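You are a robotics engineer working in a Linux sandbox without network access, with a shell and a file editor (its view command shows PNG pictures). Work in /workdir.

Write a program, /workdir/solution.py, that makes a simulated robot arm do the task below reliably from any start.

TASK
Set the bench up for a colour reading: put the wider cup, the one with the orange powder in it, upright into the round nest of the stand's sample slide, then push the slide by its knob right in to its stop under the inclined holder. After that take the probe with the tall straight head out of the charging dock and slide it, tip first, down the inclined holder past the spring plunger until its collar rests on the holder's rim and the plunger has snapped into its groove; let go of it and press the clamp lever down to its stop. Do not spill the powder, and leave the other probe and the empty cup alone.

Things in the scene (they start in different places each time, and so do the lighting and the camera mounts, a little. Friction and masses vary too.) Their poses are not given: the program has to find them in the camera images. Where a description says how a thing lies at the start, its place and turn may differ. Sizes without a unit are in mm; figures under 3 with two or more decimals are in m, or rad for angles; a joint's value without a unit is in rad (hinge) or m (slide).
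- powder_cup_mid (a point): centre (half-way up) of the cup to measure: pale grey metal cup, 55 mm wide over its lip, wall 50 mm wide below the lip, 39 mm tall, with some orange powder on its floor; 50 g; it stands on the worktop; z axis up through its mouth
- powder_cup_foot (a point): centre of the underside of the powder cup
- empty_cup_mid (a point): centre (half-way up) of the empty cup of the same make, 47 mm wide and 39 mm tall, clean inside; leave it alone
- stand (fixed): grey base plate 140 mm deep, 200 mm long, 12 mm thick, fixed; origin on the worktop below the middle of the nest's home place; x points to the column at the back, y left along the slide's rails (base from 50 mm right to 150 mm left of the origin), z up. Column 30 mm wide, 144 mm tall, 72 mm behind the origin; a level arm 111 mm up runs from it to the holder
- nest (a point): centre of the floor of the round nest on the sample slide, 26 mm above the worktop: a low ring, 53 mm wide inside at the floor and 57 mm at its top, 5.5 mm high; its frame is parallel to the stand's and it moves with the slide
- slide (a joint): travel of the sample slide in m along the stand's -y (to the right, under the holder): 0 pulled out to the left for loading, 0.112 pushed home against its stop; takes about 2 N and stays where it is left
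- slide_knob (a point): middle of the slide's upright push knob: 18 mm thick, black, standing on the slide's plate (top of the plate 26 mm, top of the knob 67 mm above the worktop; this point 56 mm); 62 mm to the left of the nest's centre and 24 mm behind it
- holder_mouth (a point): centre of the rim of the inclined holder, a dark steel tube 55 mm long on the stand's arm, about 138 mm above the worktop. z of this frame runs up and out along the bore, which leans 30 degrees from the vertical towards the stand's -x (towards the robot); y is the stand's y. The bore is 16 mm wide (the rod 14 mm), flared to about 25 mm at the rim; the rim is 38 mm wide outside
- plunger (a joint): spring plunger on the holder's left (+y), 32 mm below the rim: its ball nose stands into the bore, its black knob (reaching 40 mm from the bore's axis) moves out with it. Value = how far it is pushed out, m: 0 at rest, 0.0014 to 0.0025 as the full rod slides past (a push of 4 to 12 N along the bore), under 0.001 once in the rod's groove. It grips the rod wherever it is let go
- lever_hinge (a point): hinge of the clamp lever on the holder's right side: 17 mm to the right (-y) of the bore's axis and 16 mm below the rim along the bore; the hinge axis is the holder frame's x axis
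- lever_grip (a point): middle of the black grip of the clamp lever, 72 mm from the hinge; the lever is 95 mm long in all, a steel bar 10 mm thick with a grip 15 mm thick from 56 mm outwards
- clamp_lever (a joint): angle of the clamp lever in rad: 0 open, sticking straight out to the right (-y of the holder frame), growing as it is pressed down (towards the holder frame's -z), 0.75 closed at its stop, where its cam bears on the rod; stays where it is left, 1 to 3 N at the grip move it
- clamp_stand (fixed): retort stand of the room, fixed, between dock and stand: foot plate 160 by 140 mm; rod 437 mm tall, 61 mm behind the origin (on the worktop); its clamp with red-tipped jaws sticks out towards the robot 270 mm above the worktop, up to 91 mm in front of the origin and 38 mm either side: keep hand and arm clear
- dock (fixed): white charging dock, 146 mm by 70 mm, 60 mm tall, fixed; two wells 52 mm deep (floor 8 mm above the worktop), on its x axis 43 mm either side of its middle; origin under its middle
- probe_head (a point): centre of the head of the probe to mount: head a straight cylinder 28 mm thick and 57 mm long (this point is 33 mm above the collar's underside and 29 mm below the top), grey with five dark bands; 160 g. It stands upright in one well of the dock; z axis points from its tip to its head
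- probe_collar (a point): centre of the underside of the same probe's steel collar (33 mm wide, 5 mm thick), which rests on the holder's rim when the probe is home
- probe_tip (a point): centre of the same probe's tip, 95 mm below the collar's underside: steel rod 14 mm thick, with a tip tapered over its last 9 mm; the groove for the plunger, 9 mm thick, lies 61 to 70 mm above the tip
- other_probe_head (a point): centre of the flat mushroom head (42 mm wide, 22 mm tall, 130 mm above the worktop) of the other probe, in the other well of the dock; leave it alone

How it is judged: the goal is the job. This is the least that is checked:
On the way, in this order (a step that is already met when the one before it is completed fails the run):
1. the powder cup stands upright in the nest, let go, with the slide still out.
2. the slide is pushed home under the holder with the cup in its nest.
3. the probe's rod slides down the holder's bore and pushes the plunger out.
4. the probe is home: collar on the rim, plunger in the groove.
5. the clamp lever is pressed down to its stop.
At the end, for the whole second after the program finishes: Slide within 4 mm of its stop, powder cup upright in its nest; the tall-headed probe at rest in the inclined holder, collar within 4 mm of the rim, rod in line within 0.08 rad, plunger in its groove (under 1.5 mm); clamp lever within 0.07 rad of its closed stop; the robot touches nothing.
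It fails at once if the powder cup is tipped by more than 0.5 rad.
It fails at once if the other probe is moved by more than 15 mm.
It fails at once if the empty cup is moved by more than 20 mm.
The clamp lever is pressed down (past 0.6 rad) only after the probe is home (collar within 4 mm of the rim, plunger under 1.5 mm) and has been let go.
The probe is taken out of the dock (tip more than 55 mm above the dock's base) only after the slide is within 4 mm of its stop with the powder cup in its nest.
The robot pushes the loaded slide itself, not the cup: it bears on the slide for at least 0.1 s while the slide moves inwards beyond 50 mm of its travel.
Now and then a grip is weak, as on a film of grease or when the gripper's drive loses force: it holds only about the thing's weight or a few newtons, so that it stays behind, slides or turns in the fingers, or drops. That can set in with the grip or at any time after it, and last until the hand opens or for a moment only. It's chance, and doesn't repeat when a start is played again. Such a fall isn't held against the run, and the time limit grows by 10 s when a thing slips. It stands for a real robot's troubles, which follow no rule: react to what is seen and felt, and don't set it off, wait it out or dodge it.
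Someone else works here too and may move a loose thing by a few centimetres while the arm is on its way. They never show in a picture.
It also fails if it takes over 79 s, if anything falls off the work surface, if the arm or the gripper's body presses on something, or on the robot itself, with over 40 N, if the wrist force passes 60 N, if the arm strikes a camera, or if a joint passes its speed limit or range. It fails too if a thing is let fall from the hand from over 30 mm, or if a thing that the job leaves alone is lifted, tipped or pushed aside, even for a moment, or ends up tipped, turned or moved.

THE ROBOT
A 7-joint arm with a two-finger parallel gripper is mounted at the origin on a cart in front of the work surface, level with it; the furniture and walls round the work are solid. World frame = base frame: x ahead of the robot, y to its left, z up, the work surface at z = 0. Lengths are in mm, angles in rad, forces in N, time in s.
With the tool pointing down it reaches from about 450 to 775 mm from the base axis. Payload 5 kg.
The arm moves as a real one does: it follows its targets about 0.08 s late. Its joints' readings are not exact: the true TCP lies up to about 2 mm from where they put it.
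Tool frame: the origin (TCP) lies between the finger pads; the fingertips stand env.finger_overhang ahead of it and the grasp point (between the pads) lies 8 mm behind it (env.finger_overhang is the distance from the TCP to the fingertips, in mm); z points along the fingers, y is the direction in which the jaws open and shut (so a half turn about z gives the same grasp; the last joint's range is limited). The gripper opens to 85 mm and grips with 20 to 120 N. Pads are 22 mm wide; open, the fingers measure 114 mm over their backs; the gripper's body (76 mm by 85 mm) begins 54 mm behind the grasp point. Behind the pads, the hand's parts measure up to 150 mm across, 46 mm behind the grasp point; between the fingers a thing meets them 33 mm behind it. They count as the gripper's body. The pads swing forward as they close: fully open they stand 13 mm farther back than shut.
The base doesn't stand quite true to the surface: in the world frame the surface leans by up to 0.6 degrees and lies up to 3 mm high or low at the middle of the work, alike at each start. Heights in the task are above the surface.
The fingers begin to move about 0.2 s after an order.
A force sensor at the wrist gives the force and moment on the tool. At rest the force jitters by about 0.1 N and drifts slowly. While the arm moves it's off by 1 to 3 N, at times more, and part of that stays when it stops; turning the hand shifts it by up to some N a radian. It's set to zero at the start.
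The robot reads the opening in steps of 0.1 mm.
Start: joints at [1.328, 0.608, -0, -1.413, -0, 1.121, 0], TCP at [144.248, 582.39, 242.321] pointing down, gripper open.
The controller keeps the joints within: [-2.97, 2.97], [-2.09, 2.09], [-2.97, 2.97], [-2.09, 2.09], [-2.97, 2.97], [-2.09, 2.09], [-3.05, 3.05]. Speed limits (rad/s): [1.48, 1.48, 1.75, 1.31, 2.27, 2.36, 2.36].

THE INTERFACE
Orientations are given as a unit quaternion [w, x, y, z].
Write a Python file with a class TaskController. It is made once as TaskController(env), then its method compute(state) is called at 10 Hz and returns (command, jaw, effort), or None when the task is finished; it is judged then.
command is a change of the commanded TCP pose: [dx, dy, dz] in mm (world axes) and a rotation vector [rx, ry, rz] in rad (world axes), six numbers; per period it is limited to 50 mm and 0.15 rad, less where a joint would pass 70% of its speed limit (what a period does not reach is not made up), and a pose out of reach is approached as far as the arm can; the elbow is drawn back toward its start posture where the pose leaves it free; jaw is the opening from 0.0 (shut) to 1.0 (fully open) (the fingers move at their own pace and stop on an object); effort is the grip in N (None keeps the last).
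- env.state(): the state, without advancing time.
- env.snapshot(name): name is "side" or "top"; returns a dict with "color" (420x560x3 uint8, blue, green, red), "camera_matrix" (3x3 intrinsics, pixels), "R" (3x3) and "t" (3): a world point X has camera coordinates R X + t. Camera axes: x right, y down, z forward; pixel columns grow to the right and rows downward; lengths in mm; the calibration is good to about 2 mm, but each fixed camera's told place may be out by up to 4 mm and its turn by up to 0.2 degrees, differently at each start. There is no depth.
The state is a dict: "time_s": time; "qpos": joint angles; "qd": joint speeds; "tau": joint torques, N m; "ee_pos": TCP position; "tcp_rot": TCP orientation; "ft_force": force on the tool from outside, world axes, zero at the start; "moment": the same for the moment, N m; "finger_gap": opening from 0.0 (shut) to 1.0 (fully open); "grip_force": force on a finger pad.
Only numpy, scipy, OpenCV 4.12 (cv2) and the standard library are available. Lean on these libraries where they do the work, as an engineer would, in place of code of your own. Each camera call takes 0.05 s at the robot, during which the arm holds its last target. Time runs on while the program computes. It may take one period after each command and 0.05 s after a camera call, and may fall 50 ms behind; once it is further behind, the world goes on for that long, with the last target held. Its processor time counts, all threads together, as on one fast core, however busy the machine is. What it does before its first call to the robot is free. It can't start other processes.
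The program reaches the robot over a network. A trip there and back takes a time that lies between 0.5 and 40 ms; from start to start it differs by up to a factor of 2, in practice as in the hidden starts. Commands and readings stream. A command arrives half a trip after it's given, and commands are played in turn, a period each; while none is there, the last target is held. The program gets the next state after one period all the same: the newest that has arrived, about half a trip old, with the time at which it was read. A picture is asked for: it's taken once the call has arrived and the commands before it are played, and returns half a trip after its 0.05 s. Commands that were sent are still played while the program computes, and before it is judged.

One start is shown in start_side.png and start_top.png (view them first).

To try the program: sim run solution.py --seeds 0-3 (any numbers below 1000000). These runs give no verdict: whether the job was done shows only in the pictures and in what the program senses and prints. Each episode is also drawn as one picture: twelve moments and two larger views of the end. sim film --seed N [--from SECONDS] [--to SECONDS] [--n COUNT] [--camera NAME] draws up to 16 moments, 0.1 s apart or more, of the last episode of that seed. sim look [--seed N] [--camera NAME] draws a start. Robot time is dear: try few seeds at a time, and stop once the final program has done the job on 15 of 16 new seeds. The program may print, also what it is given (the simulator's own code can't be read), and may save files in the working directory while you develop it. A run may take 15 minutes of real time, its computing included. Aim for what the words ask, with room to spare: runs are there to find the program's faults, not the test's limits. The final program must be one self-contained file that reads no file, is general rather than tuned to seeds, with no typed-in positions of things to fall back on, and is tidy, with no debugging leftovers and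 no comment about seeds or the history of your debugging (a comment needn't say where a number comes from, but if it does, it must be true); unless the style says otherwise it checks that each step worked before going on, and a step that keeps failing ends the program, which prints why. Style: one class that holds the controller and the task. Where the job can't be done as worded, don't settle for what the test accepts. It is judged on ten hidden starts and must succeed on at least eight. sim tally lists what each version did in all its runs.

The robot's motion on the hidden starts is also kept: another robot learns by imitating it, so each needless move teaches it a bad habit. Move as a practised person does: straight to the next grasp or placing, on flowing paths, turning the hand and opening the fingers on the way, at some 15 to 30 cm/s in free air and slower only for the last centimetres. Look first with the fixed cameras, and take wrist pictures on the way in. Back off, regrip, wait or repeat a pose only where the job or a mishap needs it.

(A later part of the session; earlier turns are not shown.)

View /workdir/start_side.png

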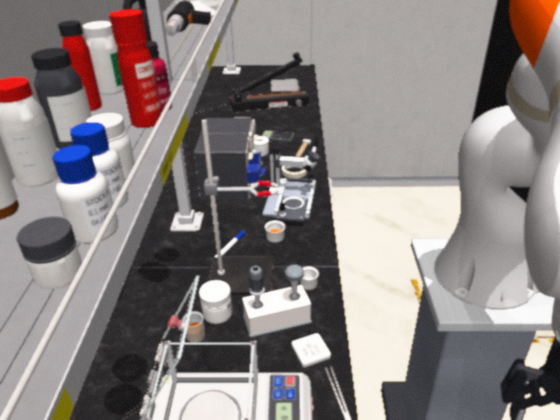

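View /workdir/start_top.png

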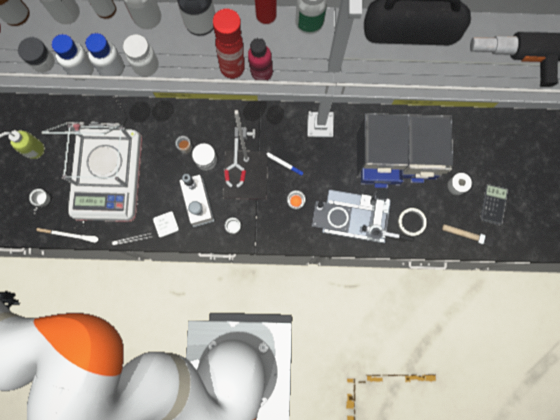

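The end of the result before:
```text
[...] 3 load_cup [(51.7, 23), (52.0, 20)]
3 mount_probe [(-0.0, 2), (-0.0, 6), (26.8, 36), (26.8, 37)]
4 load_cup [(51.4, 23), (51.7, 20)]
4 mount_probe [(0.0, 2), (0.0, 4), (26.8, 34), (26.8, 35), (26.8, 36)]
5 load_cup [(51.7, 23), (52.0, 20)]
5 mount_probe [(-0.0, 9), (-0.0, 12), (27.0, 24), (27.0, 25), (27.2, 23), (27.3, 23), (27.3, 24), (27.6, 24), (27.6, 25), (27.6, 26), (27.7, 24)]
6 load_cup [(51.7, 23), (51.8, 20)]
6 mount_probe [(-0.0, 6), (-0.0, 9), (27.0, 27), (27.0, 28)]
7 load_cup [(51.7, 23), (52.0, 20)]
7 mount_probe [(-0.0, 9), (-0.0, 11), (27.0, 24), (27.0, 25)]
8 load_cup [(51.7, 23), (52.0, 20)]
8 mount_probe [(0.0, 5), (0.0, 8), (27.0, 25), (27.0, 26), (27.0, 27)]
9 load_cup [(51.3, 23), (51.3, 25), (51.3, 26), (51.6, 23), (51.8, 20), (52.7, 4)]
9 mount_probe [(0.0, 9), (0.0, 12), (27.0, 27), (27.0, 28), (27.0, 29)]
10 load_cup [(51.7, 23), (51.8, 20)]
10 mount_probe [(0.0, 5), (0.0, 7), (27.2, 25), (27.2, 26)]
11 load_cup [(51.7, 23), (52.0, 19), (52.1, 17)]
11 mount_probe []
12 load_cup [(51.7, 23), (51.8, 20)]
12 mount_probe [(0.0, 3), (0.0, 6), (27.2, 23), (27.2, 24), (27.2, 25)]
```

```bash
cd /workdir; cat > t6.py <<'E'
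from off import *
np.set_printoptions(precision=2,suppress=True,linewidth=200)
lim=np.array([1.48,1.48,1.75,1.31,2.27,2.36,2.36])
for sd in range(1,13):
    L=run(sd); R=L['rows']; qd=np.array([r['st']['qd'] for r in R])/lim; q=np.array([r['st']['qpos'] for r in R])
    k=np.abs(qd).max(1).argmax()
    g=[r for r in R if 'grip' in r['where']][-1]
    print(sd,np.abs(qd).max(0),R[k]['where'],R[k]['st']['time_s'].__round__(1),'q3',q[:,2].min().round(2),q[:,2].max().round(2),'q4',q[:,3].min().round(2),'q6',q[:,5].min().round(2),'q7',np.abs(q[:,6]).max().round(2),g['felt']-g['pose'][:3])
for sd,t in((2,2.0),(3,1.9),(8,2.2),(9,2.7)):
    R=run(sd)['rows']; r=min(R,key=lambda r:abs(r['st']['time_s']-t)); print(sd,r['st']['ee_pos']-R[0]['scene']['cup'],np.linalg.norm(r['st']['ee_pos']-R[0]['scene']['cup']))
out=[]
for i in range(36):
    T=S.TaskController(Env(i)); import io,contextlib
    with contextlib.redirect_stdout(io.StringIO()): T._survey()
    side=T._look('side'); d=T.side_nest-T._on_slide([0,0,0]); c=T.side_cups[0]; M=T._cup_marks(side,c,27.5); row=[]
    for m in(M[M[:,2]==39],M[M[:,2]<39],M):
        o,_,_,s=T._fit(side,m,c); row+=list((o-T.cup-d)[:2])+[s]
    out.append(row+[T.cup[1]])
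out=np.array(out); ok=out[:,8]>.7; print(ok.sum(),out[ok].mean(0),out[ok].std(0),np.polyfit(out[ok,9],out[ok,7],1)*100); print(out[~ok])
E
python t6.py
```

```text
1 [0.51 0.4  0.27 0.55 0.39 0.38 0.53] press_lever/travel 22.8 q3 -0.47 0.17 q4 -2.04 q6 0.32 q7 2.21 [-0.01  0.   -0.01]
2 [0.63 0.51 0.25 0.53 0.41 0.26 0.51] press_lever/travel 24.5 q3 -0.95 0.16 q4 -2.03 q6 0.56 q7 2.3 [-0.   -0.01 -0.01]
3 [0.62 0.51 0.2  0.54 0.38 0.29 0.48] mount_probe/travel 12.9 q3 -0.58 0.16 q4 -2.03 q6 0.37 q7 1.99 [-0.02 -0.01  0.  ]
4 [0.48 0.52 0.23 0.53 0.36 0.37 0.54] mount_probe/travel 12.4 q3 -0.38 0.23 q4 -2.03 q6 0.4 q7 1.85 [-0.01 -0.01 -0.01]
5 [0.49 0.49 0.22 0.54 0.4  0.38 0.32] mount_probe/travel 13.1 q3 -0.7 0.13 q4 -2.03 q6 0.42 q7 1.97 [0.01 0.02 0.01]
6 [0.69 0.52 0.2  0.55 0.34 0.26 0.44] mount_probe/travel 11.5 q3 -0.75 0.17 q4 -2.03 q6 0.46 q7 1.98 [-0.   -0.01 -0.01]
7 [0.48 0.52 0.17 0.54 0.33 0.37 0.53] press_lever/travel 22.7 q3 -0.48 0.18 q4 -2.04 q6 0.45 q7 2.01 [-0. -0. -0.]
8 [0.48 0.46 0.22 0.55 0.38 0.41 0.37] mount_probe/travel 15.3 q3 -0.65 0.18 q4 -2.03 q6 0.39 q7 2.19 [-0.   -0.   -0.01]
9 [0.48 0.53 0.34 0.54 0.3  0.36 0.54] mount_probe/travel 12.6 q3 -0.41 0.2 q4 -2.03 q6 0.3 q7 2.0 [-0.   -0.01 -0.01]
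10 [0.45 0.51 0.32 0.55 0.36 0.38 0.54] press_lever/travel 22.6 q3 -0.38 0.25 q4 -2.03 q6 0.43 q7 1.89 [-0.01 -0.   -0.01]
11 [0.45 0.2  0.07 0.43 0.06 0.15 0.3 ] load_cup/travel 3.1 q3 -0.18 -0.0 q4 -2.03 q6 0.42 q7 2.02 [-0.01  0.   -0.01]
12 [0.55 0.46 0.15 0.52 0.39 0.38 0.54] load_cup/travel 3.0 q3 -0.49 0.2 q4 -2.03 q6 0.5 q7 2.1 [-0.   -0.   -0.01]
2 [-85.79 101.46 137.43] 191.15793633725767
3 [-157.49  202.66  181.62] 314.4186910277729
8 [-68.06 110.3  137.7 ] 189.10976791035233
9 [-54.33  99.54 164.1 ] 199.46746919907713
26 [-0.16 -2.93  0.91 -0.23 -4.75  0.89 -0.21 -4.88  0.8   3.51] [ 0.7   1.67  0.06  0.65  1.57  0.04  0.64  1.52  0.03 95.62] [   0.05 -488.49]
[[ -0.34  -1.91   0.63   1.11  -3.01   0.64   0.74  -3.19   0.55  22.1 ]
 [ -0.82  -0.9    0.47   0.84  -3.08   0.36   0.55  -1.84   0.37  69.4 ]
 [ -1.25  -3.56   0.86   0.13  -5.47   0.56  -0.56  -5.08   0.63  58.27]
 [ -0.12  -1.61   0.94  -0.58  -3.07   0.8   -0.17  -3.78   0.69  86.94]
 [ -1.41  -4.64   0.96  -1.25  -8.1    0.52  -1.41  -7.04   0.58  -9.24]
 [ -0.8   -3.56   0.7   -1.25  -3.22   0.74  -0.67  -4.65   0.65  -2.17]
 [  0.28   0.57   0.68   0.41  -2.68   0.86   0.29  -2.46   0.68  -2.82]
 [ -1.66  -4.6    0.73  -1.09  -6.81   0.31  -1.47  -5.67   0.47  33.06]
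 [ -0.36  -3.16   0.75   0.99  -5.35   0.66   0.24  -4.34   0.6   42.96]
 [ -0.22  -4.46   0.91  -0.49  -6.68   0.65  -0.41  -6.58   0.69 -83.71]]
```

```bash
cd /workdir; cp solution.py old1.py; python - <<'E'
from ed import *
s=open('solution.py').read()

s=sub(s,"# Arm and hand.","# Spheres that cover",'''ATTEMPTS = 4

# Arm and hand.
SHOULDER = 360.0 * UP
UPPER_ARM, FOREARM = 420.0, 400.0
HAND = 280.0                    # wrist centre to grasp point
SENSOR = 199.0                  # force sensor to grasp point
GRASP_TO_TCP = 8.0
FOLDED = 415.0                  # least distance from shoulder to wrist
FULL_OPENING = 85.0
FINGER_STIFFNESS = 10.0         # N/mm, sideways
JOINT_SPEEDS = np.array([0.68, 0.8, 0.72, 1.25, 1.3, 1.3])      # allowed; all but joint 3
SPEED, TURN_RATE, ACCELERATION = 280.0, 1.1, 700.0
MARGIN = 18.0                   # clearance that paths aim for
''')
s=sub(s,"# The things, each","class StepFailed",'''CAMERA_OFFSET = np.array([0.0, -4.2, 0.0])      # mean gap between where things are felt and seen

# The things, each in its own frame.
CUP_RADIUS, CUP_HEIGHT, CUP_GRASP = 27.5, 39.0, 34.0
NEST_FLOOR, RING_HEIGHT = 26.0, 28.7
KNOB = np.array([24.0, 62.0, 0.0])
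KNOB_TO_HAND = 22.7             # knob's axis to grasp point while the fingers' side bears on it
MOUTH = np.array([-53.0, 0.0, 136.5])
BORE_LEAN = np.radians(30.0)
HINGE = np.array([0.0, -17.0, -16.0])
LEVER_STOP = 0.75
LEVER_LEAN = np.radians(27.0)   # the hand leans away from the probe to press the lever
PROBE_TOP, COLLAR_IN_DOCK, ROD = 165.0, 103.0, 95.0
PROBE_GRASP = 40.0              # above the collar's underside
STAND_OFF = 28.0                # tip above the rim for the look before it goes in
CLAMP_HEIGHT = 270.0

# The probe's outline: across and along from the collar's underside; +1 just inside, -1 just outside.
ROD_OUTLINE = np.array(
    [(k * x, z, sign) for k in (-1, 1) for z in range(-86, -8, 7) for x, sign in ((4, 1), (11, -1))]
    + [(x, z, sign) for x in (-2, 0, 2) for z, sign in ((-88, 1), (-91, 1), (-98, -1), (-101, -1))]
    + [(k * x, z, sign) for k in (-1, 1) for x, z, sign in ((12, 2, 1), (11, -1, 1), (14, -11, -1), (15, -14, -1))])
HEAD_OUTLINE = np.array(
    [(k * x, z, sign) for k in (-1, 1) for z in range(6, 56, 12) for x, sign in ((10, 1), (20, -1))]
    + [(x, z, sign) for x in (-7, -4, -1) for z, sign in ((56, 1), (60, 1), (68, -1), (72, -1))])


class Mishap(Exception):
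    """Something went wrong that another attempt may put right."""


''')
s=rep(s,"PERIOD = 0.1\n\nATTEMPTS","PERIOD = 0.1\nATTEMPTS")
s=rep(s,"CELL)\n\nCAMERA_OFFSET","CELL)\nCAMERA_OFFSET")
s=rep(s,"(-199, 60)","(-SENSOR, 60)")
s=rep(s,"""        self.steps = self._task()
""","""        self.held, self.grip_wavered = None, False
        self.first_pictures, self.stand_pixels = {}, {}
        self.steps = self._task()
""")

s=sub(s,"    def _task(self):","    # ------------------------------------------------------------------ choosing",'''    def _task(self):
        self._survey()
        yield from self._attempt('loading the cup', self._load_cup, self._find_cup_again)
        yield from self._attempt('pushing the slide', self._push_slide, self._find_slide_again)
        yield from self._attempt('mounting the probe', self._mount_probe, self._find_probe_again)
        yield from self._attempt('pressing the lever', self._press_lever, self._reach_lever)

    def _attempt(self, name, step, recover):
        """Run a step; after a mishap recover and run it again, unless recover finds it done."""
        for attempt in range(ATTEMPTS):
            try:
                if not (attempt and (yield from recover())):
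                    yield from step()
                return
            except Mishap as mishap:
                print(f'While {name}: {mishap}')
        raise StepFailed(f'{name} failed {ATTEMPTS} times')

    def _step_aside(self, place):
        """Open the hand and take the arm out of both cameras' view of a place."""
        yield from self._release(max(self._gap() + 15, 50))
        azimuth = np.arctan2(place[1], place[0]) - 0.6
        goal = np.r_[400 * np.cos(azimuth), 400 * np.sin(azimuth), 290, 0, 0,
                     np.clip(self.pose[5], azimuth - 2.4, azimuth + 2.4), 0]
        yield from self._travel(goal, self._obstacles(), leave=-35 * self._tool_axis(self.pose))
        yield from self._hold(1)

    # ------------------------------------------------------------------ the cup

    def _load_cup(self):
        grasp, place = self._choose_cup_grasp()
        yield from self._travel(self._moved(grasp, 42 * UP), self._obstacles(), arrive=8 * UP, opening=74)
        if self._cup_has_moved():
            grasp, place = self._choose_cup_grasp()
            yield from self._travel(grasp, self._obstacles(cup=False), arrive=36 * UP, opening=74)
        else:
            yield from self._line(grasp, 130)
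        yield from self._grip('cup', 22, 52)
        yield from self._travel(self._moved(place, 18 * UP), self._obstacles(), leave=8 * UP, arrive=4 * UP)
        yield from self._hold(1)

        # The jaws have centred the cup, so seeing it over the nest shows the cameras' error across them.
        across, along = self._turn(self.stand_yaw).T[:2]
        expected = self._on_slide([0, 0, NEST_FLOOR + 18])
        centre, seen = self._seek_cup(self._look('side'), expected, 9)
        miss = (expected - centre) * (seen > 0.15)
        print('DBG nest miss', (miss @ self._turn(self.stand_yaw)).round(1), round(seen, 2), self.grip_wavered)
        error = miss @ across * across
        place = self._moved(place, error)
        if not self.grip_wavered:
            self._shift_scene(error)
            off_centre = self._turn(grasp[5])[:, 0] @ error * self._turn(place[5])[:, 0]
            place = self._moved(place, 0.4 * np.clip(miss @ along, -5, 5) * along - 0.6 * off_centre)
        yield from self._set_cup_down(place)

    def _set_cup_down(self, place):
        """Feel for the nest's floor; if the ring is met first, move off it."""
        for _ in range(ATTEMPTS):
            height = 18 if self.grip_wavered else 8.5
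            yield from self._line(self._moved(place, height * UP), 80)
            touch, force, moment = yield from self._feel(-UP, height + 4, 8, 3)
            print('DBG touch', None if touch is None else (touch - place[:3]).round(1))
            seated = touch is not None and abs(touch[2] - place[2]) < 2.5
            if seated or touch is None or self.grip_wavered:
                break
            moment = moment - np.cross(SENSOR * self._tool_axis(place) - CUP_GRASP * UP, force)
            contact = np.cross(UP, moment)
            print('DBG contact', (contact / force[2]).round(1), force.round(1))
            yield self._command(self._moved(self.pose, 3 * UP))
            place = self._moved(place, -3.5 * contact / np.linalg.norm(contact))
        yield from self._release(70)
        self.cup = self._on_slide([0, 0, NEST_FLOOR])
        if not seated:
            raise Mishap("the cup was not felt to reach the nest's floor")

    def _find_cup_again(self):
        """Look for the cup with the arm out of the way; true if it stands in the nest."""
        yield from self._step_aside(self.cup)
        top, side = self._look('top'), self._look('side')
        self._measure_slide(top)
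        self._locate_cup(top, side)
        nest = self._on_slide([0, 0, NEST_FLOOR])
        print('DBG cup again', (self.cup - nest).round(1), (self.cup + self.cup_from_side - nest).round(1))
        return np.linalg.norm(self.cup - nest) < 2.5 and np.linalg.norm(self.cup + self.cup_from_side - nest) < 3.5

    # ------------------------------------------------------------------ the slide

    def _push_slide(self):
        """Push the knob with the side of the shut fingers; the stop shows where the stand is."""
        inward = -self._turn(self.stand_yaw)[:, 1]
        turn = np.array([0, 0, self.stand_yaw + np.copysign(np.pi / 2, self.pose[5]), 0])
        start = self._on_slide(KNOB + [0, KNOB_TO_HAND + 13, 64])
        stop = self._on_stand(KNOB + [0, KNOB_TO_HAND, 64])
        yield from self._travel(np.r_[start, turn], self._obstacles(), leave=22 * UP, arrive=10 * UP, opening=0)
        yield from self._line(np.r_[stop - 10 * inward, turn], 130)
        touch, force, _ = yield from self._feel(inward, 26, 18, 6)
        if touch is None:
            raise Mishap('no stop was felt')
        beyond = (touch - stop + force / FINGER_STIFFNESS) @ inward
        print('DBG stop', beyond.round(1))
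        self._shift_scene(beyond * inward)
        self.nest_out = 0.0
        self.cup = self._on_slide([0, 0, NEST_FLOOR])

    def _find_slide_again(self):
        yield from self._step_aside(self.stand)
        self._measure_slide(self._look('top'))
        self.cup = self._on_slide([0, 0, NEST_FLOOR])

    # ------------------------------------------------------------------ the probe

    def _mount_probe(self):
        """Take the probe from wherever it is and push it home; ends over the lever, with a view of it."""
        mouth, holder = self._holder()
        in_holder = self.probe_axis @ holder[:, 2] > 0.999
        grasp, home = self._choose_probe_grasp()
        print('DBG probe grasp', np.degrees([grasp[5], grasp[6], home[5]]).round())
        away = self._turn(self.stand_yaw)[:, 1] if self.pose[2] < 100 else -self._tool_axis(self.pose)
        yield from self._travel(grasp, self._obstacles(probe=False), leave=10 * away,
                                arrive=-50 * self._tool_axis(grasp), opening=52)
        yield from self._grip('probe', 24, 27)
        if not in_holder:
            yield from self._travel(self._moved(home, (ROD + STAND_OFF) * holder[:, 2]), self._obstacles(),
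                                    leave=66 * UP, arrive=5 * holder[:, 2])
            home = yield from self._enter_holder(home)
        yield from self._insert(home)
        yield from self._release(50)
        self.probe, self.probe_axis = mouth, holder[:, 2]
        yield from self._reach_lever()
        if not self._see_probe_in_holder() or np.linalg.norm(self.probe - mouth) > 4:
            raise Mishap('the probe is not home')

    def _enter_holder(self, home):
        """See how the probe sits in the fingers and bring its tip to the mouth; returns the true home."""
        mouth, holder = self._holder()
        bore = holder[:, 2]
        for look in range(2):
            yield from self._hold(1)
            collar, angle = self._see_probe_in_hand()

            def carrying(depth, skew):
                """The grasp point with the tip that deep in the holder and the rod that far off its line."""
                pivot = Rotation.from_rotvec((skew - angle) * holder[:, 1])
                rod = ROD * (np.sin(skew) * holder[:, 0] + np.cos(skew) * bore)
                return mouth - depth * bore + rod - pivot.apply(collar)

            home = np.r_[carrying(ROD, 0), self.pose[3:]]
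            turned = home - np.eye(7)[6] * angle * np.cos(home[5] - self.stand_yaw)
            if abs(angle) < 0.05:
                yield from self._line(self._moved(turned, (ROD + 6) * bore), 100)
                return turned
            course = np.array([self._moved(turned, height * bore) for height in (ROD + STAND_OFF, ROD / 2, 0)])
            if look or self._room(course, self._obstacles(), 28).min() < 5:
                break
            yield from self._line(course[0], 100)

        # The probe has turned in the fingers: set its tip in the mouth and swing it back about that.
        yield from self._line(np.r_[carrying(-6, angle), home[3:]], 100)
        swing = np.r_[np.linspace([-6, angle], [9, angle], 10, endpoint=False), np.linspace([9, angle], [16, 0], 20)]
        yield from self._follow(np.array([np.r_[carrying(*stage), home[3:]] for stage in swing]), 30)
        return home

    def _insert(self, home):
        """Slide the probe down the bore, giving way to side loads, until the collar stops it."""
        holder = self._holder()[1]
        rest_force, rest_moment = self.resting
        speed, jams = 35.0, 0
        while jams < ATTEMPTS:
            left = (self.pose - home)[:3] @ holder[:, 2]
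            push = (self.state['ft_force'] - rest_force) @ holder[:, 2]
            if left < -20 or (push > 17 and left < 5):
                break
            # The moment shows side loads with less noise than the force does.
            arm = SENSOR * self._tool_axis(self.pose) + home[:3] - self.pose[:3] - (PROBE_GRASP + 15) * holder[:, 2]
            moment = 1000 * (self.state['moment'] - rest_moment) - np.cross(arm, push * holder[:, 2])
            side = np.cross(holder[:, 2], moment) @ holder[:, :2] / -(arm @ holder[:, 2])
            side = -side * max(0.0, 1 - 0.6 / (np.linalg.norm(side) + 1e-9))
            speed = min(speed + 20, np.interp(left, [3.5, 20, 65, 85], [4.5, 60, 60, 38]))
            advance = PERIOD * max(speed / (1 + (np.linalg.norm(side) / 3) ** 2), 3)
            if push > 17:
                jams, advance, speed = jams + 1, -2.0, 0.0
            yield self._command(self._moved(self.pose, holder @ np.r_[np.clip(side * [0.13, 0.1], -1, 1), -advance]))
            if push > 17:
                yield from self._hold(2)
        print('DBG home', ((self._felt_position() - home[:3]) @ holder).round(1), round(push), jams, self.grip_wavered)

    def _find_probe_again(self):
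        """Look for the probe in the holder, in its well, and lying on the worktop."""
        if self._gap() < 5 and self.pose[2] < 200 and self._see_probe_in_holder():
            return
        yield from self._step_aside(self.probe)
        if self._see_probe_in_holder():
            return
        spot, contrast = self._head_spot(self._look('top'), self.well)
        if contrast > 0.3:
            self.probe, self.probe_axis = spot + COLLAR_IN_DOCK * UP, UP
            return
        for _ in range(12):
            before = self.probe
            self._see_probe_lying()
            if np.linalg.norm(self.probe - before) < 2:
                return
            yield from self._hold(3)

    # ------------------------------------------------------------------ the lever

    def _on_lever(self, angle):
        """The pose with the fingertips on the lever's grip, and the direction in which they press."""
        mouth, holder = self._holder()

        def frame(turn):
            return holder @ Rotation.from_euler('x', turn).as_matrix()

        axis = frame(LEVER_LEAN)[:, 2]
        tip = mouth + holder @ HINGE + frame(angle) @ [0, -76, 12]
        yaw = self.stand_yaw + np.pi * np.round((self.pose[5] - self.stand_yaw) / np.pi)
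        return np.r_[tip + self.fingertip * axis, self._lean(axis), yaw, 0], -frame(angle)[:, 2]

    def _reach_lever(self):
        above, down = self._on_lever(-0.14)
        yield from self._travel(above, self._obstacles(), leave=-42 * self._tool_axis(self.pose),
                                arrive=-6 * down, opening=0)

    def _press_lever(self):
        arc = np.array([self._on_lever(angle)[0] for angle in np.linspace(-0.14, LEVER_STOP - 0.085, 30)])
        yield from self._follow(arc, 90)
        stop, down = self._on_lever(LEVER_STOP)
        touch = (yield from self._feel(down, 14, 10, 6))[0]
        print('DBG lever', None if touch is None else ((touch - stop[:3]) @ down).round(1))
        yield from self._line(self._moved(self.pose, -25 * down), 150)
        if touch is None:
            raise Mishap("the lever's stop was not felt")

''')
s=rep(s,"        rest_force, rest_moment = self.resting\n","        rest_force, rest_moment = self.resting\n")
s=rep(s,"""            yield from self._hold(1)
            collar, angle = self._see_probe_in_hand()
""","""            yield from self._hold(1)
            collar, angle = self._see_probe_in_hand()
            self._note_rest()
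""")

s=sub(s,"    def _choose_probe_grasp(self):","    # ------------------------------------------------------------------ the scene",'''    def _choose_probe_grasp(self):
        """The poses for taking the probe and for pushing it home.

        The wrist cannot come near enough to the base to stay in line with the leaning bore, so the
        hand grips the probe at a tilt.
        """
        axis = self.probe_axis
        docked, lying = axis[2] > 0.99, axis[2] < 0.5
        turns = np.arange(-180, 181, 15) if docked else [-360, 0, 360]
        tilts = [60, 75] if lying else np.arange(0, 31, 5)
        yaw, pitch, flip = (a.ravel() for a in np.meshgrid(np.radians(turns), np.radians(tilts), [0, 1]))
        if not docked:
            yaw = yaw + np.arctan2(-axis[1], -axis[0]) - np.pi * flip
        pitch, home_yaw = pitch * (1 - 2 * flip), self.stand_yaw - np.pi * flip
        mouth, holder = self._holder()
        bore = holder[:, 2]
        grasps = self._poses(self.probe + PROBE_GRASP * axis + 9 * lying * UP, *self._lean(axis), yaw, pitch)
        homes = self._poses(mouth + PROBE_GRASP * bore, *self._lean(bore), home_yaw, pitch)
        things = self._obstacles(probe=False)
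        room = np.min([self._room(poses, things[int(lying):], 52) for poses in
                       (grasps, self._moved(grasps, 60 * UP), homes, self._moved(homes, (ROD + STAND_OFF) * bore))],
                      axis=0)
        turning = np.abs(yaw - self.pose[5]) + 1.1 * np.abs(yaw - home_yaw) + 3 * np.abs(pitch)
        best = np.argmax(np.minimum(room, 16) - 2 * turning)
        if room[best] < 0:
            raise StepFailed('there is no room to grasp the probe')
        return grasps[best], homes[best]

'''.replace("things[int(lying):]","things"))
s=rep(s,"cup=True, probe=True, mounted=False):","cup=True, probe=True):")
s=sub(s,"        if cup and self.cup is not None:","        return np.array(things)",'''        if cup and self.held != 'cup':
            things.append(prism(self.cup, self.cup[2] + CUP_HEIGHT, CUP_RADIUS))
        if probe and self.held != 'probe':
            things += [prism(point, point[2] + 14, 17, bottom=point[2] - 20)
                       for point in self.probe + np.outer([10, 32, 52], self.probe_axis)]
''')

s=sub(s,"    def _survey(self):","    def _stand_marks",'''    def _survey(self):
        """Find everything in the first two pictures."""
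        top, side = self._look('top'), self._look('side')
        self.first_pictures = {'top': top, 'side': side}
        self.stand, self.stand_yaw, self.nest_out = self._find_stand(top)

        nest = self._on_slide([0, 0, 0])
        guess = self._best_shift(side, nest, self._circle(30, RING_HEIGHT), self._circle(22, RING_HEIGHT), 24)[0]
        origin, yaw, out, _ = self._fit(side, self._stand_marks(False), self.stand + guess - nest,
                                        self.stand_yaw, self.nest_out)
        disagreement = origin + out * self._turn(yaw)[:, 1] - nest
        print('DBG side-top', disagreement.round(1))
        self.stand_pixels = {'top': self._project(top, self.stand),
                             'side': self._project(side, self.stand + disagreement)}
        self.stand = self.stand + CAMERA_OFFSET + [0.5, 0.2, 0] * disagreement
        self._aim(top, 'top')
        self._aim(side, 'side')

        self._locate_cup(top, side)
        self.empty_cup = self._find_empty_cup(top)
        self.dock, self.dock_yaw = self._find_dock(top)
        self.well, self.other_probe = self._find_probes(top, side)
        self.probe, self.probe_axis = self.well + COLLAR_IN_DOCK * UP, UP
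        self.clamp = self._find_clamp(top)

    def _shift_scene(self, shift):
        """Correct the cameras' error, which is common to all that they have located."""
        for name in ('stand', 'cup', 'empty_cup', 'dock', 'well', 'probe', 'other_probe', 'clamp'):
            setattr(self, name, getattr(self, name) + shift)

''')
s=rep(s,"self._ring_marks(29.7, 31.5, 6","self._ring_marks(29.7, RING_HEIGHT, 6")
s=rep(s,"self._plan_view(top, top['grey'], 31)","self._plan_view(top, top['grey'], RING_HEIGHT)")
s=sub(s,"    @staticmethod\n    def _orange","    def _find_empty_cup",'''    def _measure_slide(self, top):
        """Update the slide's travel from the ends of its dark plate on the pale base."""
        def step(y):
            points = np.linspace([-32, y, NEST_FLOOR], [10, y, NEST_FLOOR], 12) @ self._turn(self.stand_yaw).T
            across = 3 * self._turn(self.stand_yaw)[:, 1]
            return np.mean(self._sample(top, self.stand + points + across, 'mono')
                           - self._sample(top, self.stand + points - across, 'mono'))

        self.nest_out = max(np.arange(0, 114, 0.5), key=lambda y: step(y + 76) * (y < 70) - step(y - 38) * (y > 62))

    @staticmethod
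    def _orange(pic):
        blue, green, red = np.moveaxis(pic['color'].astype(np.float32), 2, 0)
        return np.clip((red - blue) / (red + blue + 20), 0, 1) * (green > blue) * (green < 0.8 * red)

    def _locate_cup(self, top, side):
        """Find the pale lip round orange powder, on the worktop or on the stand."""
        powder = cv2.blur(self._plan_view(top, self._orange(top), 8), (9, 9))
        lip = self._contrast_map(self._plan_view(top, top['grey'], CUP_HEIGHT), self._circle(25), self._circle(33))
        centre, score = self._peaks(lip * powder, 1)[0]
        print('DBG cup score', round(score, 2))
        x, y, _ = (centre - self.stand) @ self._turn(self.stand_yaw)
        if abs(x) < 55 and 0 < y < self.nest_out + 76:
            eye = self._eye(top)
            centre = centre + NEST_FLOOR * (eye - centre) / eye[2]
        elif score < 0.9:
            raise StepFailed('the powder cup is not to be seen standing upright')
        self.cup = self._fit(top, self._ring_marks(25.5, CUP_HEIGHT, 5), centre)[0]
        centre, seen = self._seek_cup(side, self.cup, 6)
        self.cup_from_side = (centre - self.cup) * (seen > 0.5)

    def _cup_has_moved(self):
        """Look under the open hand, and follow the cup if someone has shifted it."""
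        side = self._look('side')
        expected = self.cup + self.cup_from_side
        centre, seen = self._seek_cup(side, expected, 60)
        print('DBG relook', (centre - expected).round(1), round(seen, 2))
        if seen < 0.25 and self.cup[2] < 1:
            raise Mishap('the cup is not to be seen under the hand')
        if np.linalg.norm(centre - expected) < 4 or self.cup[2] > 1:
            return False
        self.cup = self.cup + centre - expected
        return True

    def _seek_cup(self, side, guess, reach):
        """Fit the powder cup's outline within reach of a guess; returns its foot and the share seen."""
        towards = self._eye(side) - guess
        near = np.degrees(np.arctan2(towards[1], towards[0]))
        marks = np.vstack([self._ring_marks(CUP_RADIUS, CUP_HEIGHT, 0, near + 75, near + 286),
                           self._ring_marks(25, 0, 0, near - 90, near + 91)]
                          + [self._ring_marks(25, z, 0, near + k, near + k + 1)
                             for z in range(3, 24, 3) for k in (-90, 90)])
        points, out = marks[::2, :3], marks[::2, 3:6]
        side['powder'] = cv2.blur(self._orange(side), (11, 5))
        start = self._best_shift(side, guess, points - 3.5 * out, points + 3.5 * out, reach, 3,
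                                 lambda places: self._sample(side, places + 32 * UP, 'powder'))[0]
        centre, _, _, seen = self._fit(side, marks, start)
        return centre, seen

''')
s=sub(s,"    def _cup_marks(","    def _find_dock(","")
s=sub(s,"    def _find_probes(","    def _find_clamp",'''    def _head_spot(self, pic, well):
        """The point below the dark spot on top of the tall probe's head, and how clear the spot is."""
        spot, contrast = self._best_shift(pic, well, self._circle(9, PROBE_TOP), self._circle(1.5, PROBE_TOP), 12, 0.75)
        return spot, np.percentile(contrast, 15)

    def _find_probes(self, top, side):
        """The wells of the tall probe and of the other one."""
        wells = [self.dock + k * 43 * self._turn(self.dock_yaw)[:, 0] for k in (-1, 1)]
        spots, contrasts = zip(*(self._head_spot(top, well) for well in wells))
        tall = np.argmax(contrasts)
        if contrasts[tall] < 0.25:
            raise StepFailed('the tall probe is not to be seen in the dock')
        spot = spots[tall]
        from_side = np.clip(self._head_spot(side, spot)[0] - spot, -4, 4)
        return spot + [0.5, 0, 0] * from_side, wells[1 - tall] + spot - wells[tall]

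    def _match_probe(self, camera, origin, across, along, outline, guesses):
        """Fit the probe's outline, in a plane, to what has changed since the camera's first picture.

        Guesses and result are the collar's place across and along, and the angle; also gives a score.
        """
        pic = self._look(camera)
        change = cv2.GaussianBlur(pic['color'] - self.first_pictures[camera]['color'].astype(np.float32), (0, 0), 0.6)
        change = np.clip(np.linalg.norm(change, axis=2) - 4, 0, None)
        change /= np.maximum(cv2.dilate(change, np.ones((5, 5), np.uint8)), 12)
        plane = pic['camera_matrix'] @ np.c_[pic['R'] @ across, pic['R'] @ along, pic['R'] @ origin + pic['t']]
        x, z, sign = outline.T.astype(np.float32)

        def scores(trials):
            a, b, angle = np.atleast_2d(trials).astype(np.float32).T[:, :, None]
            points = cv2.merge([a + x * np.cos(angle) + z * np.sin(angle), b - x * np.sin(angle) + z * np.cos(angle)])
            values = cv2.remap(change, cv2.perspectiveTransform(points, plane), None, cv2.INTER_LINEAR)
            return values @ sign / np.sum(sign > 0)

        rough = np.concatenate([scores(part) for part in np.array_split(guesses, len(guesses) // 20000 + 1)])
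        start = guesses[rough.argmax()]
        fit = optimize.minimize(lambda trial: -scores(trial)[0], start, method='Nelder-Mead', options={
            'initial_simplex': start + np.eye(4, 3, -1) * [1.5, 1.5, 0.02], 'xatol': 0.05, 'fatol': 1e-3})
        return fit.x, -fit.fun

    def _see_probe_in_hand(self):
        """The collar's place from the grasp point, and the rod's angle to the bore about the jaw axis."""
        across, _, bore = self._holder()[1].T
        off, slid, angle = self._grid(np.arange(-14, 15, 2), np.arange(-12, 45, 3), np.arange(-0.7, 0.7, 0.03)).T
        guesses = np.c_[off - (PROBE_GRASP + slid) * np.sin(angle), -(PROBE_GRASP + slid) * np.cos(angle), angle]
        (a, b, angle), score = self._match_probe('side', self.pose[:3], across, bore, ROD_OUTLINE, guesses)
        print('DBG in hand', np.round([a, b + PROBE_GRASP, np.degrees(angle)], 1), round(score, 2))
        if score < 0.25:
            return -PROBE_GRASP * bore, 0.0
        return a * across + b * bore, angle

    def _see_probe_in_holder(self):
        mouth, holder = self._holder()
        guesses = self._grid([-2, 0, 2], np.arange(-4, 80, 2), [0])
        (a, b, angle), score = self._match_probe('side', mouth, holder[:, 0], holder[:, 2], HEAD_OUTLINE, guesses)
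        print('DBG in holder', np.round([a, b, np.degrees(angle)], 1), round(score, 2))
        if score < 0.25 or abs(a) > 8:
            return False
        self.probe, self.probe_axis = mouth + max(b, 0) * holder[:, 2], holder[:, 2]
        return True

    def _see_probe_lying(self):
        guesses = self._grid(BENCH_Y[::2], BENCH_X[::2], np.radians(np.arange(0, 360, 10)))
        outline = np.vstack([ROD_OUTLINE, HEAD_OUTLINE])
        (y, x, angle), score = self._match_probe('top', 13 * UP, np.eye(3)[1], np.eye(3)[0], outline, guesses)
        print('DBG lying', np.round([x, y, np.degrees(angle)], 1), round(score, 2))
        if score < 0.35:
            raise StepFailed('the probe is lost')
        self.probe, self.probe_axis = np.array([x, y, 15.0]), self._turn(angle)[:, 0]

''')
s=rep(s,"""shadow
        return pic
""","""shadow
        if camera in self.stand_pixels:
            self._aim(pic, camera)
        return pic

    def _aim(self, pic, camera):
        \"\"\"Shift a camera's centre so that it sees the stand where the stand is known to be.\"\"\"
        pic['camera_matrix'] = pic['camera_matrix'].copy()
        pic['camera_matrix'][:2, 2] += self.stand_pixels[camera] - self._project(pic, self.stand)

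    @staticmethod
    def _eye(pic):
        return -pic['R'].T @ pic['t']

    @staticmethod
    def _grid(*axes):
        return np.stack(np.meshgrid(*axes, indexing='ij'), -1).reshape(-1, len(axes)).astype(float)
""")
s=rep(s,"""        grid = np.stack(np.meshgrid(BENCH_X, BENCH_Y, [z], indexing='ij'), -1)[:, :, 0]
""","""        grid = self._grid(BENCH_X, BENCH_Y, [z]).reshape(len(BENCH_X), -1, 3)
""")
s=sub(s,"    def _best_shift(","    @staticmethod\n    def _circle",'''    def _best_shift(self, pic, centre, bright, dark, reach, step=1.5, bonus=lambda places: 0):
        """The place near centre, at its height, where the bright points most outshine the dark ones."""
        steps = np.arange(-reach, reach + 0.1, step)
        places = centre + self._grid(steps, steps, [0])
        contrast = np.tanh((self._sample(pic, places[:, None] + bright) - self._sample(pic, places[:, None] + dark)) / 4)
        best = np.argmax(contrast.mean(axis=1) + bonus(places))
        return places[best], contrast[best]

''')
s=rep(s,"""    @staticmethod
    def _poses(""","""    @staticmethod
    def _lean(axis):
        return np.cross(UP, axis)[:2] / np.sinc(np.arccos(np.clip(axis[2], -1, 1)) / np.pi)

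    @staticmethod
    def _poses(""")
s=rep(s,"""    @staticmethod
    def _arm(""","""    def _tool_axis(self, pose):
        return self._frames(pose)[1][:, 2]

    @staticmethod
    def _arm(""")
s=rep(s,"def _clearances(self, poses, things, opening, held=None):","def _clearances(self, poses, things, opening, held=None):")
s=rep(s,"150 * (joints[:, 4] - 0.15), 60","150 * (joints[:, 4] - 0.15), 150 * (2.05 - joints[:, 4]), 60")
s=rep(s,"things, opening, held):\n        \"\"\"A short","things, opening):\n        \"\"\"A short")
s=rep(s,"things, openings, held)","things, openings, self.held)")
s=rep(s,"openings[:28], held)","openings[:28], self.held)")

s=sub(s,"    def _hold(self","    def _timed",'''    def _step(self, pose):
        """Move for a period while minding the grip."""
        yield self._command(pose)
        if self.held is None:
            return
        if self._gap() < self.held_width - 9:
            lost, self.held = self.held, None
            setattr(self, lost, self._felt_position() * [1, 1, 0])
            raise Mishap(f'the {lost} has left the fingers')
        if self.state['grip_force'] < 0.85 * self.effort and not self.grip_wavered:
            self.grip_wavered = True
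            if self.held == 'probe':
                self.effort = 70

    def _hold(self, periods):
        for _ in range(periods):
            yield from self._step(self.pose)

''')
s=s[:s.index("    def _line(self")]+'''    def _follow(self, path, speed):
        for pose in self._timed(path, speed):
            yield from self._step(pose)

    def _line(self, goal, speed):
        if np.abs(goal - self.pose).max() > 1e-3:
            yield from self._follow(np.linspace(self.pose, goal, 30), speed)

    def _travel(self, goal, things, leave=np.zeros(3), arrive=np.zeros(3), opening=None):
        """Go straight along leave, on a free curve to goal + arrive, and straight in to the goal."""
        origin = self.pose
        start, end = self._moved(origin, leave), self._moved(goal, arrive)
        curve = self._plan(start, end, leave, arrive, things, self._gap() if opening is None else opening)
        head = np.linspace(origin, start, int(np.ceil(np.linalg.norm(leave) / 2)), endpoint=False)
        tail = np.linspace(goal, end, int(np.ceil(np.linalg.norm(arrive) / 2)), endpoint=False)[::-1]
        speeds = np.r_[np.full(len(head), 170), np.full(len(curve) - 1, SPEED), np.full(len(tail), 150)]
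        for pose in self._timed(np.vstack([head, curve, tail]), speeds):
            if opening is not None and np.linalg.norm((self.pose - origin)[:3]) >= np.linalg.norm(leave):
                self.opening = opening
            yield from self._step(pose)

    def _note_rest(self):
        self.resting = self.state['ft_force'].copy(), self.state['moment'].copy()

    def _grip(self, thing, effort, width):
        """Shut the fingers on a thing of about that width."""
        self.opening, self.effort = 0, effort
        start = self._gap()
        for _ in range(15):
            gap = self._gap()
            if gap > start - 15:
                self._note_rest()
            yield from self._hold(1)
            if self._gap() < start - 3 and (gap - self._gap() < 1 or self.state['grip_force'] > 0.7 * effort):
                break
        if abs(self._gap() - width) > 7:
            raise Mishap(f'the fingers have missed the {thing}')
        self.held, self.held_width, self.grip_wavered = thing, width, False

    def _release(self, opening):
        """Stop pressing, and open the fingers until they are clear."""
        self.held, self.opening = None, min(opening, FULL_OPENING)
        start = self._gap()
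        pressing = self.pose[:3] - self._felt_position()
        yield from self._step(self._moved(self.pose, -pressing * (np.linalg.norm(pressing) < 5)))
        for _ in range(10):
            if self._gap() > min(start + 4, self.opening - 1):
                return
            yield from self._hold(1)

    def _feel(self, direction, distance, speed, limit):
        """Creep along direction until something pushes back.

        Returns where (None if nothing does), and the contact's force and moment in N mm.  A weak
        grip cannot pass on the full limit, so half of it counts when it lasts.
        """
        trace = []
        for count in range(int(distance / speed / PERIOD) + 2):
            yield from self._step(self._moved(self.pose, direction * speed * PERIOD))
            if count < 2:
                self._note_rest()
                continue
            force, moment = self.state['ft_force'] - self.resting[0], self.state['moment'] - self.resting[1]
            trace.append((self._felt_position(), force, 1000 * moment))
            pushes = [-entry[1] @ direction for entry in trace[-3:]]
            if pushes[-1] > limit:
                return trace[-1]
            if len(pushes) == 3 and min(pushes) > limit / 2:
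                return trace[-3]
        return None, None, None
'''
s=rep(s,"""            yield self._command(self._moved(self.pose, holder @ np.r_[np.clip(side * [0.13, 0.1], -1, 1), -advance]))""",
"""            yield from self._step(self._moved(self.pose, holder @ np.r_[np.clip(side * [0.13, 0.1], -1, 1), -advance]))""")
s=rep(s,"yield self._command(self._moved(self.pose, 3 * UP))","yield from self._step(self._moved(self.pose, 3 * UP))")
s=rep(s,"""moment) @ holder[:, :2] / -(arm @ holder[:, 2])
            side = -side * max""","""moment) @ holder[:, :2] / -(arm @ holder[:, 2])
            side = side * max""")
open('solution.py','w').write(s)
E
cat > t7.py <<'E'
# replay logged pictures through the new perception
from off import *
import io,contextlib
np.set_printoptions(precision=1,suppress=True,linewidth=200)
# sign check of side-load formula
b=np.array([0,0,1.]); arm=-300*b; F=np.array([2.,1,0]); print(np.cross(b,np.cross(arm,F))[:2]/-(arm@b))
class E2(Env):
    def __init__(s,L): Env.__init__(s,0); s.L=L; s.d={'top':L['pics'][0],'side':L['pics'][1]}
for sd in (1,2,3,4,5,6,7,8,9,10,11,12):
    L=run(sd); e=E2(L); T=S.TaskController(e); print('--',sd)
    T._survey(); o=T.nest_out; T._measure_slide(T._look('top')); print('slide',round(T.nest_out-o,1)); T.nest_out=o
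    e.d['side']=L['pics'][2]; T._cup_has_moved()
    e.d['side']=L['pics'][3]; ex=T._on_slide([0,0,42]); c,seen=T._seek_cup(T._look('side'),ex,9); print('nest',ex-c,round(seen,2))
    if sd==11: continue
    p=L['pics'][4]; T._shift_scene(L['rows'][p['k']]['scene']['stand']-T.stand); T.pose=p['pose']; e.d['side']=p; t=time.process_time(); T._see_probe_in_hand(); print(round(time.process_time()-t,3))
    e.d['side']=L['pics'][5]; T._see_probe_in_holder(); e.d['top']=L['pics'][7]; T._measure_slide(T._look('top')); print('slide',T.nest_out)
E
OMP_NUM_THREADS=1 python t7.py | tr '\n' ' ' | sed 's/--/\n/g; s/DBG //g'
```

```text
[2. 1.] 
 1 side-top [ 3.3 -7.2  0. ] cup score 1.63 slide -51.3 relook [-0.7 -0.   0. ] 0.62 nest [3.7 2.1 0. ] 0.45 in hand [-4.7 -4.  -3.8] 0.5 0.108 in holder [ 2.2  2.1 -1.3] 0.6 slide 5.5 
 2 side-top [ 1.8 11.8  0. ] cup score 1.59 slide -6.4 relook [16.7 -9.1  0. ] 0.74 nest [-1.  -1.7  0. ] 0.45 in hand [ 6.4 -1.5 -0.6] 0.6 0.042 in holder [ 2.3 -5.   3.3] 0.44 slide 1.0 
 3 side-top [ 0.2 -1.7  0. ] cup score 1.56 slide -1.3 relook [-13.2  24.9   0. ] 0.45 nest [ 2.  -2.5  0. ] 0.54 in hand [ 1.  -0.7 -0.5] 0.53 0.042 in holder [-0.9  5.4  3.4] 0.4 slide 1.5 
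 4 side-top [6.7 2.7 0. ] cup score 1.56 slide -1.0 relook [-0.8  0.8  0. ] 0.69 nest [ 4.8 -2.2  0. ] 0.31 in hand [-1.9 -2.  -1.9] 0.63 0.042 in holder [ 3.1 -5.5  3.8] 0.48 slide 2.0 
 5 side-top [ 2.3 -0.4  0. ] cup score 1.6 slide 12.1 relook [-0.2  0.7  0. ] 0.83 nest [3.2 0.6 0. ] 0.29 in hand [10.9  0.1 -0.3] 0.57 0.035 in holder [ 2.7 18.3  2. ] 0.51 slide 4.5 
 6 side-top [-1.7  5.5  0. ] cup score 1.43 slide -1.6 relook [0.  0.7 0. ] 0.84 nest [4.1 0.3 0. ] 0.26 in hand [2.1 0.5 1.5] 0.52 0.037 in holder [0.8 3.7 0.7] 0.63 slide 2.0 
 7 side-top [-2. -1.  0.] cup score 1.6 slide -1.2 relook [-0.1  1.2  0. ] 0.79 nest [0.3 8.7 0. ] 0.26 in hand [ 3.  -3.1  1.2] 0.54 0.04 in holder [-0.2  6.4  6.9] 0.58 slide 3.0 
 8 side-top [  0.8 -10.2   0. ] cup score 1.59 slide -108.3 relook [ 9.1 13.6  0. ] 0.8 nest [ 3.4 -0.4  0. ] 0.4 in hand [ 1.1 -0.4  0.6] 0.45 0.044 in holder [2.  3.9 0.8] 0.53 slide 3.0 
 9 side-top [-1.1 12.   0. ] cup score 1.6 slide -2.0 relook [-18.7 -10.6   0. ] 0.59 nest [-2.  13.8  0. ] 0.34 in hand [ 2.5 -0.9 -1.8] 0.57 0.039 in holder [ 1.5  2.7 -3. ] 0.47 slide 3.0 
 10 side-top [0.  5.5 0. ] cup score 1.47 slide -108.0 relook [0.1 0.1 0. ] 0.83 nest [-1.3 -1.9  0. ] 0.41 in hand [ 2.2 -0.9  0.5] 0.54 0.038 in holder [ 3.  -0.1 -2.5] 0.55 slide 4.5 
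 11 side-top [14.3  1.1  0. ] cup score 1.63 slide -51.3 relook [-0.   0.1  0. ] 0.84 nest [3.5 1.1 0. ] 0.44 
 12 side-top [ 1.6 -2.2  0. ] cup score 1.61 slide -1.0 relook [0.  0.7 0. ] 0.82 nest [1.2 3.5 0. ] 0.32 in hand [-0.2 -2.1 -2.2] 0.46 0.04 in holder [2.3 6.  3.5] 0.52 slide 3.5
```

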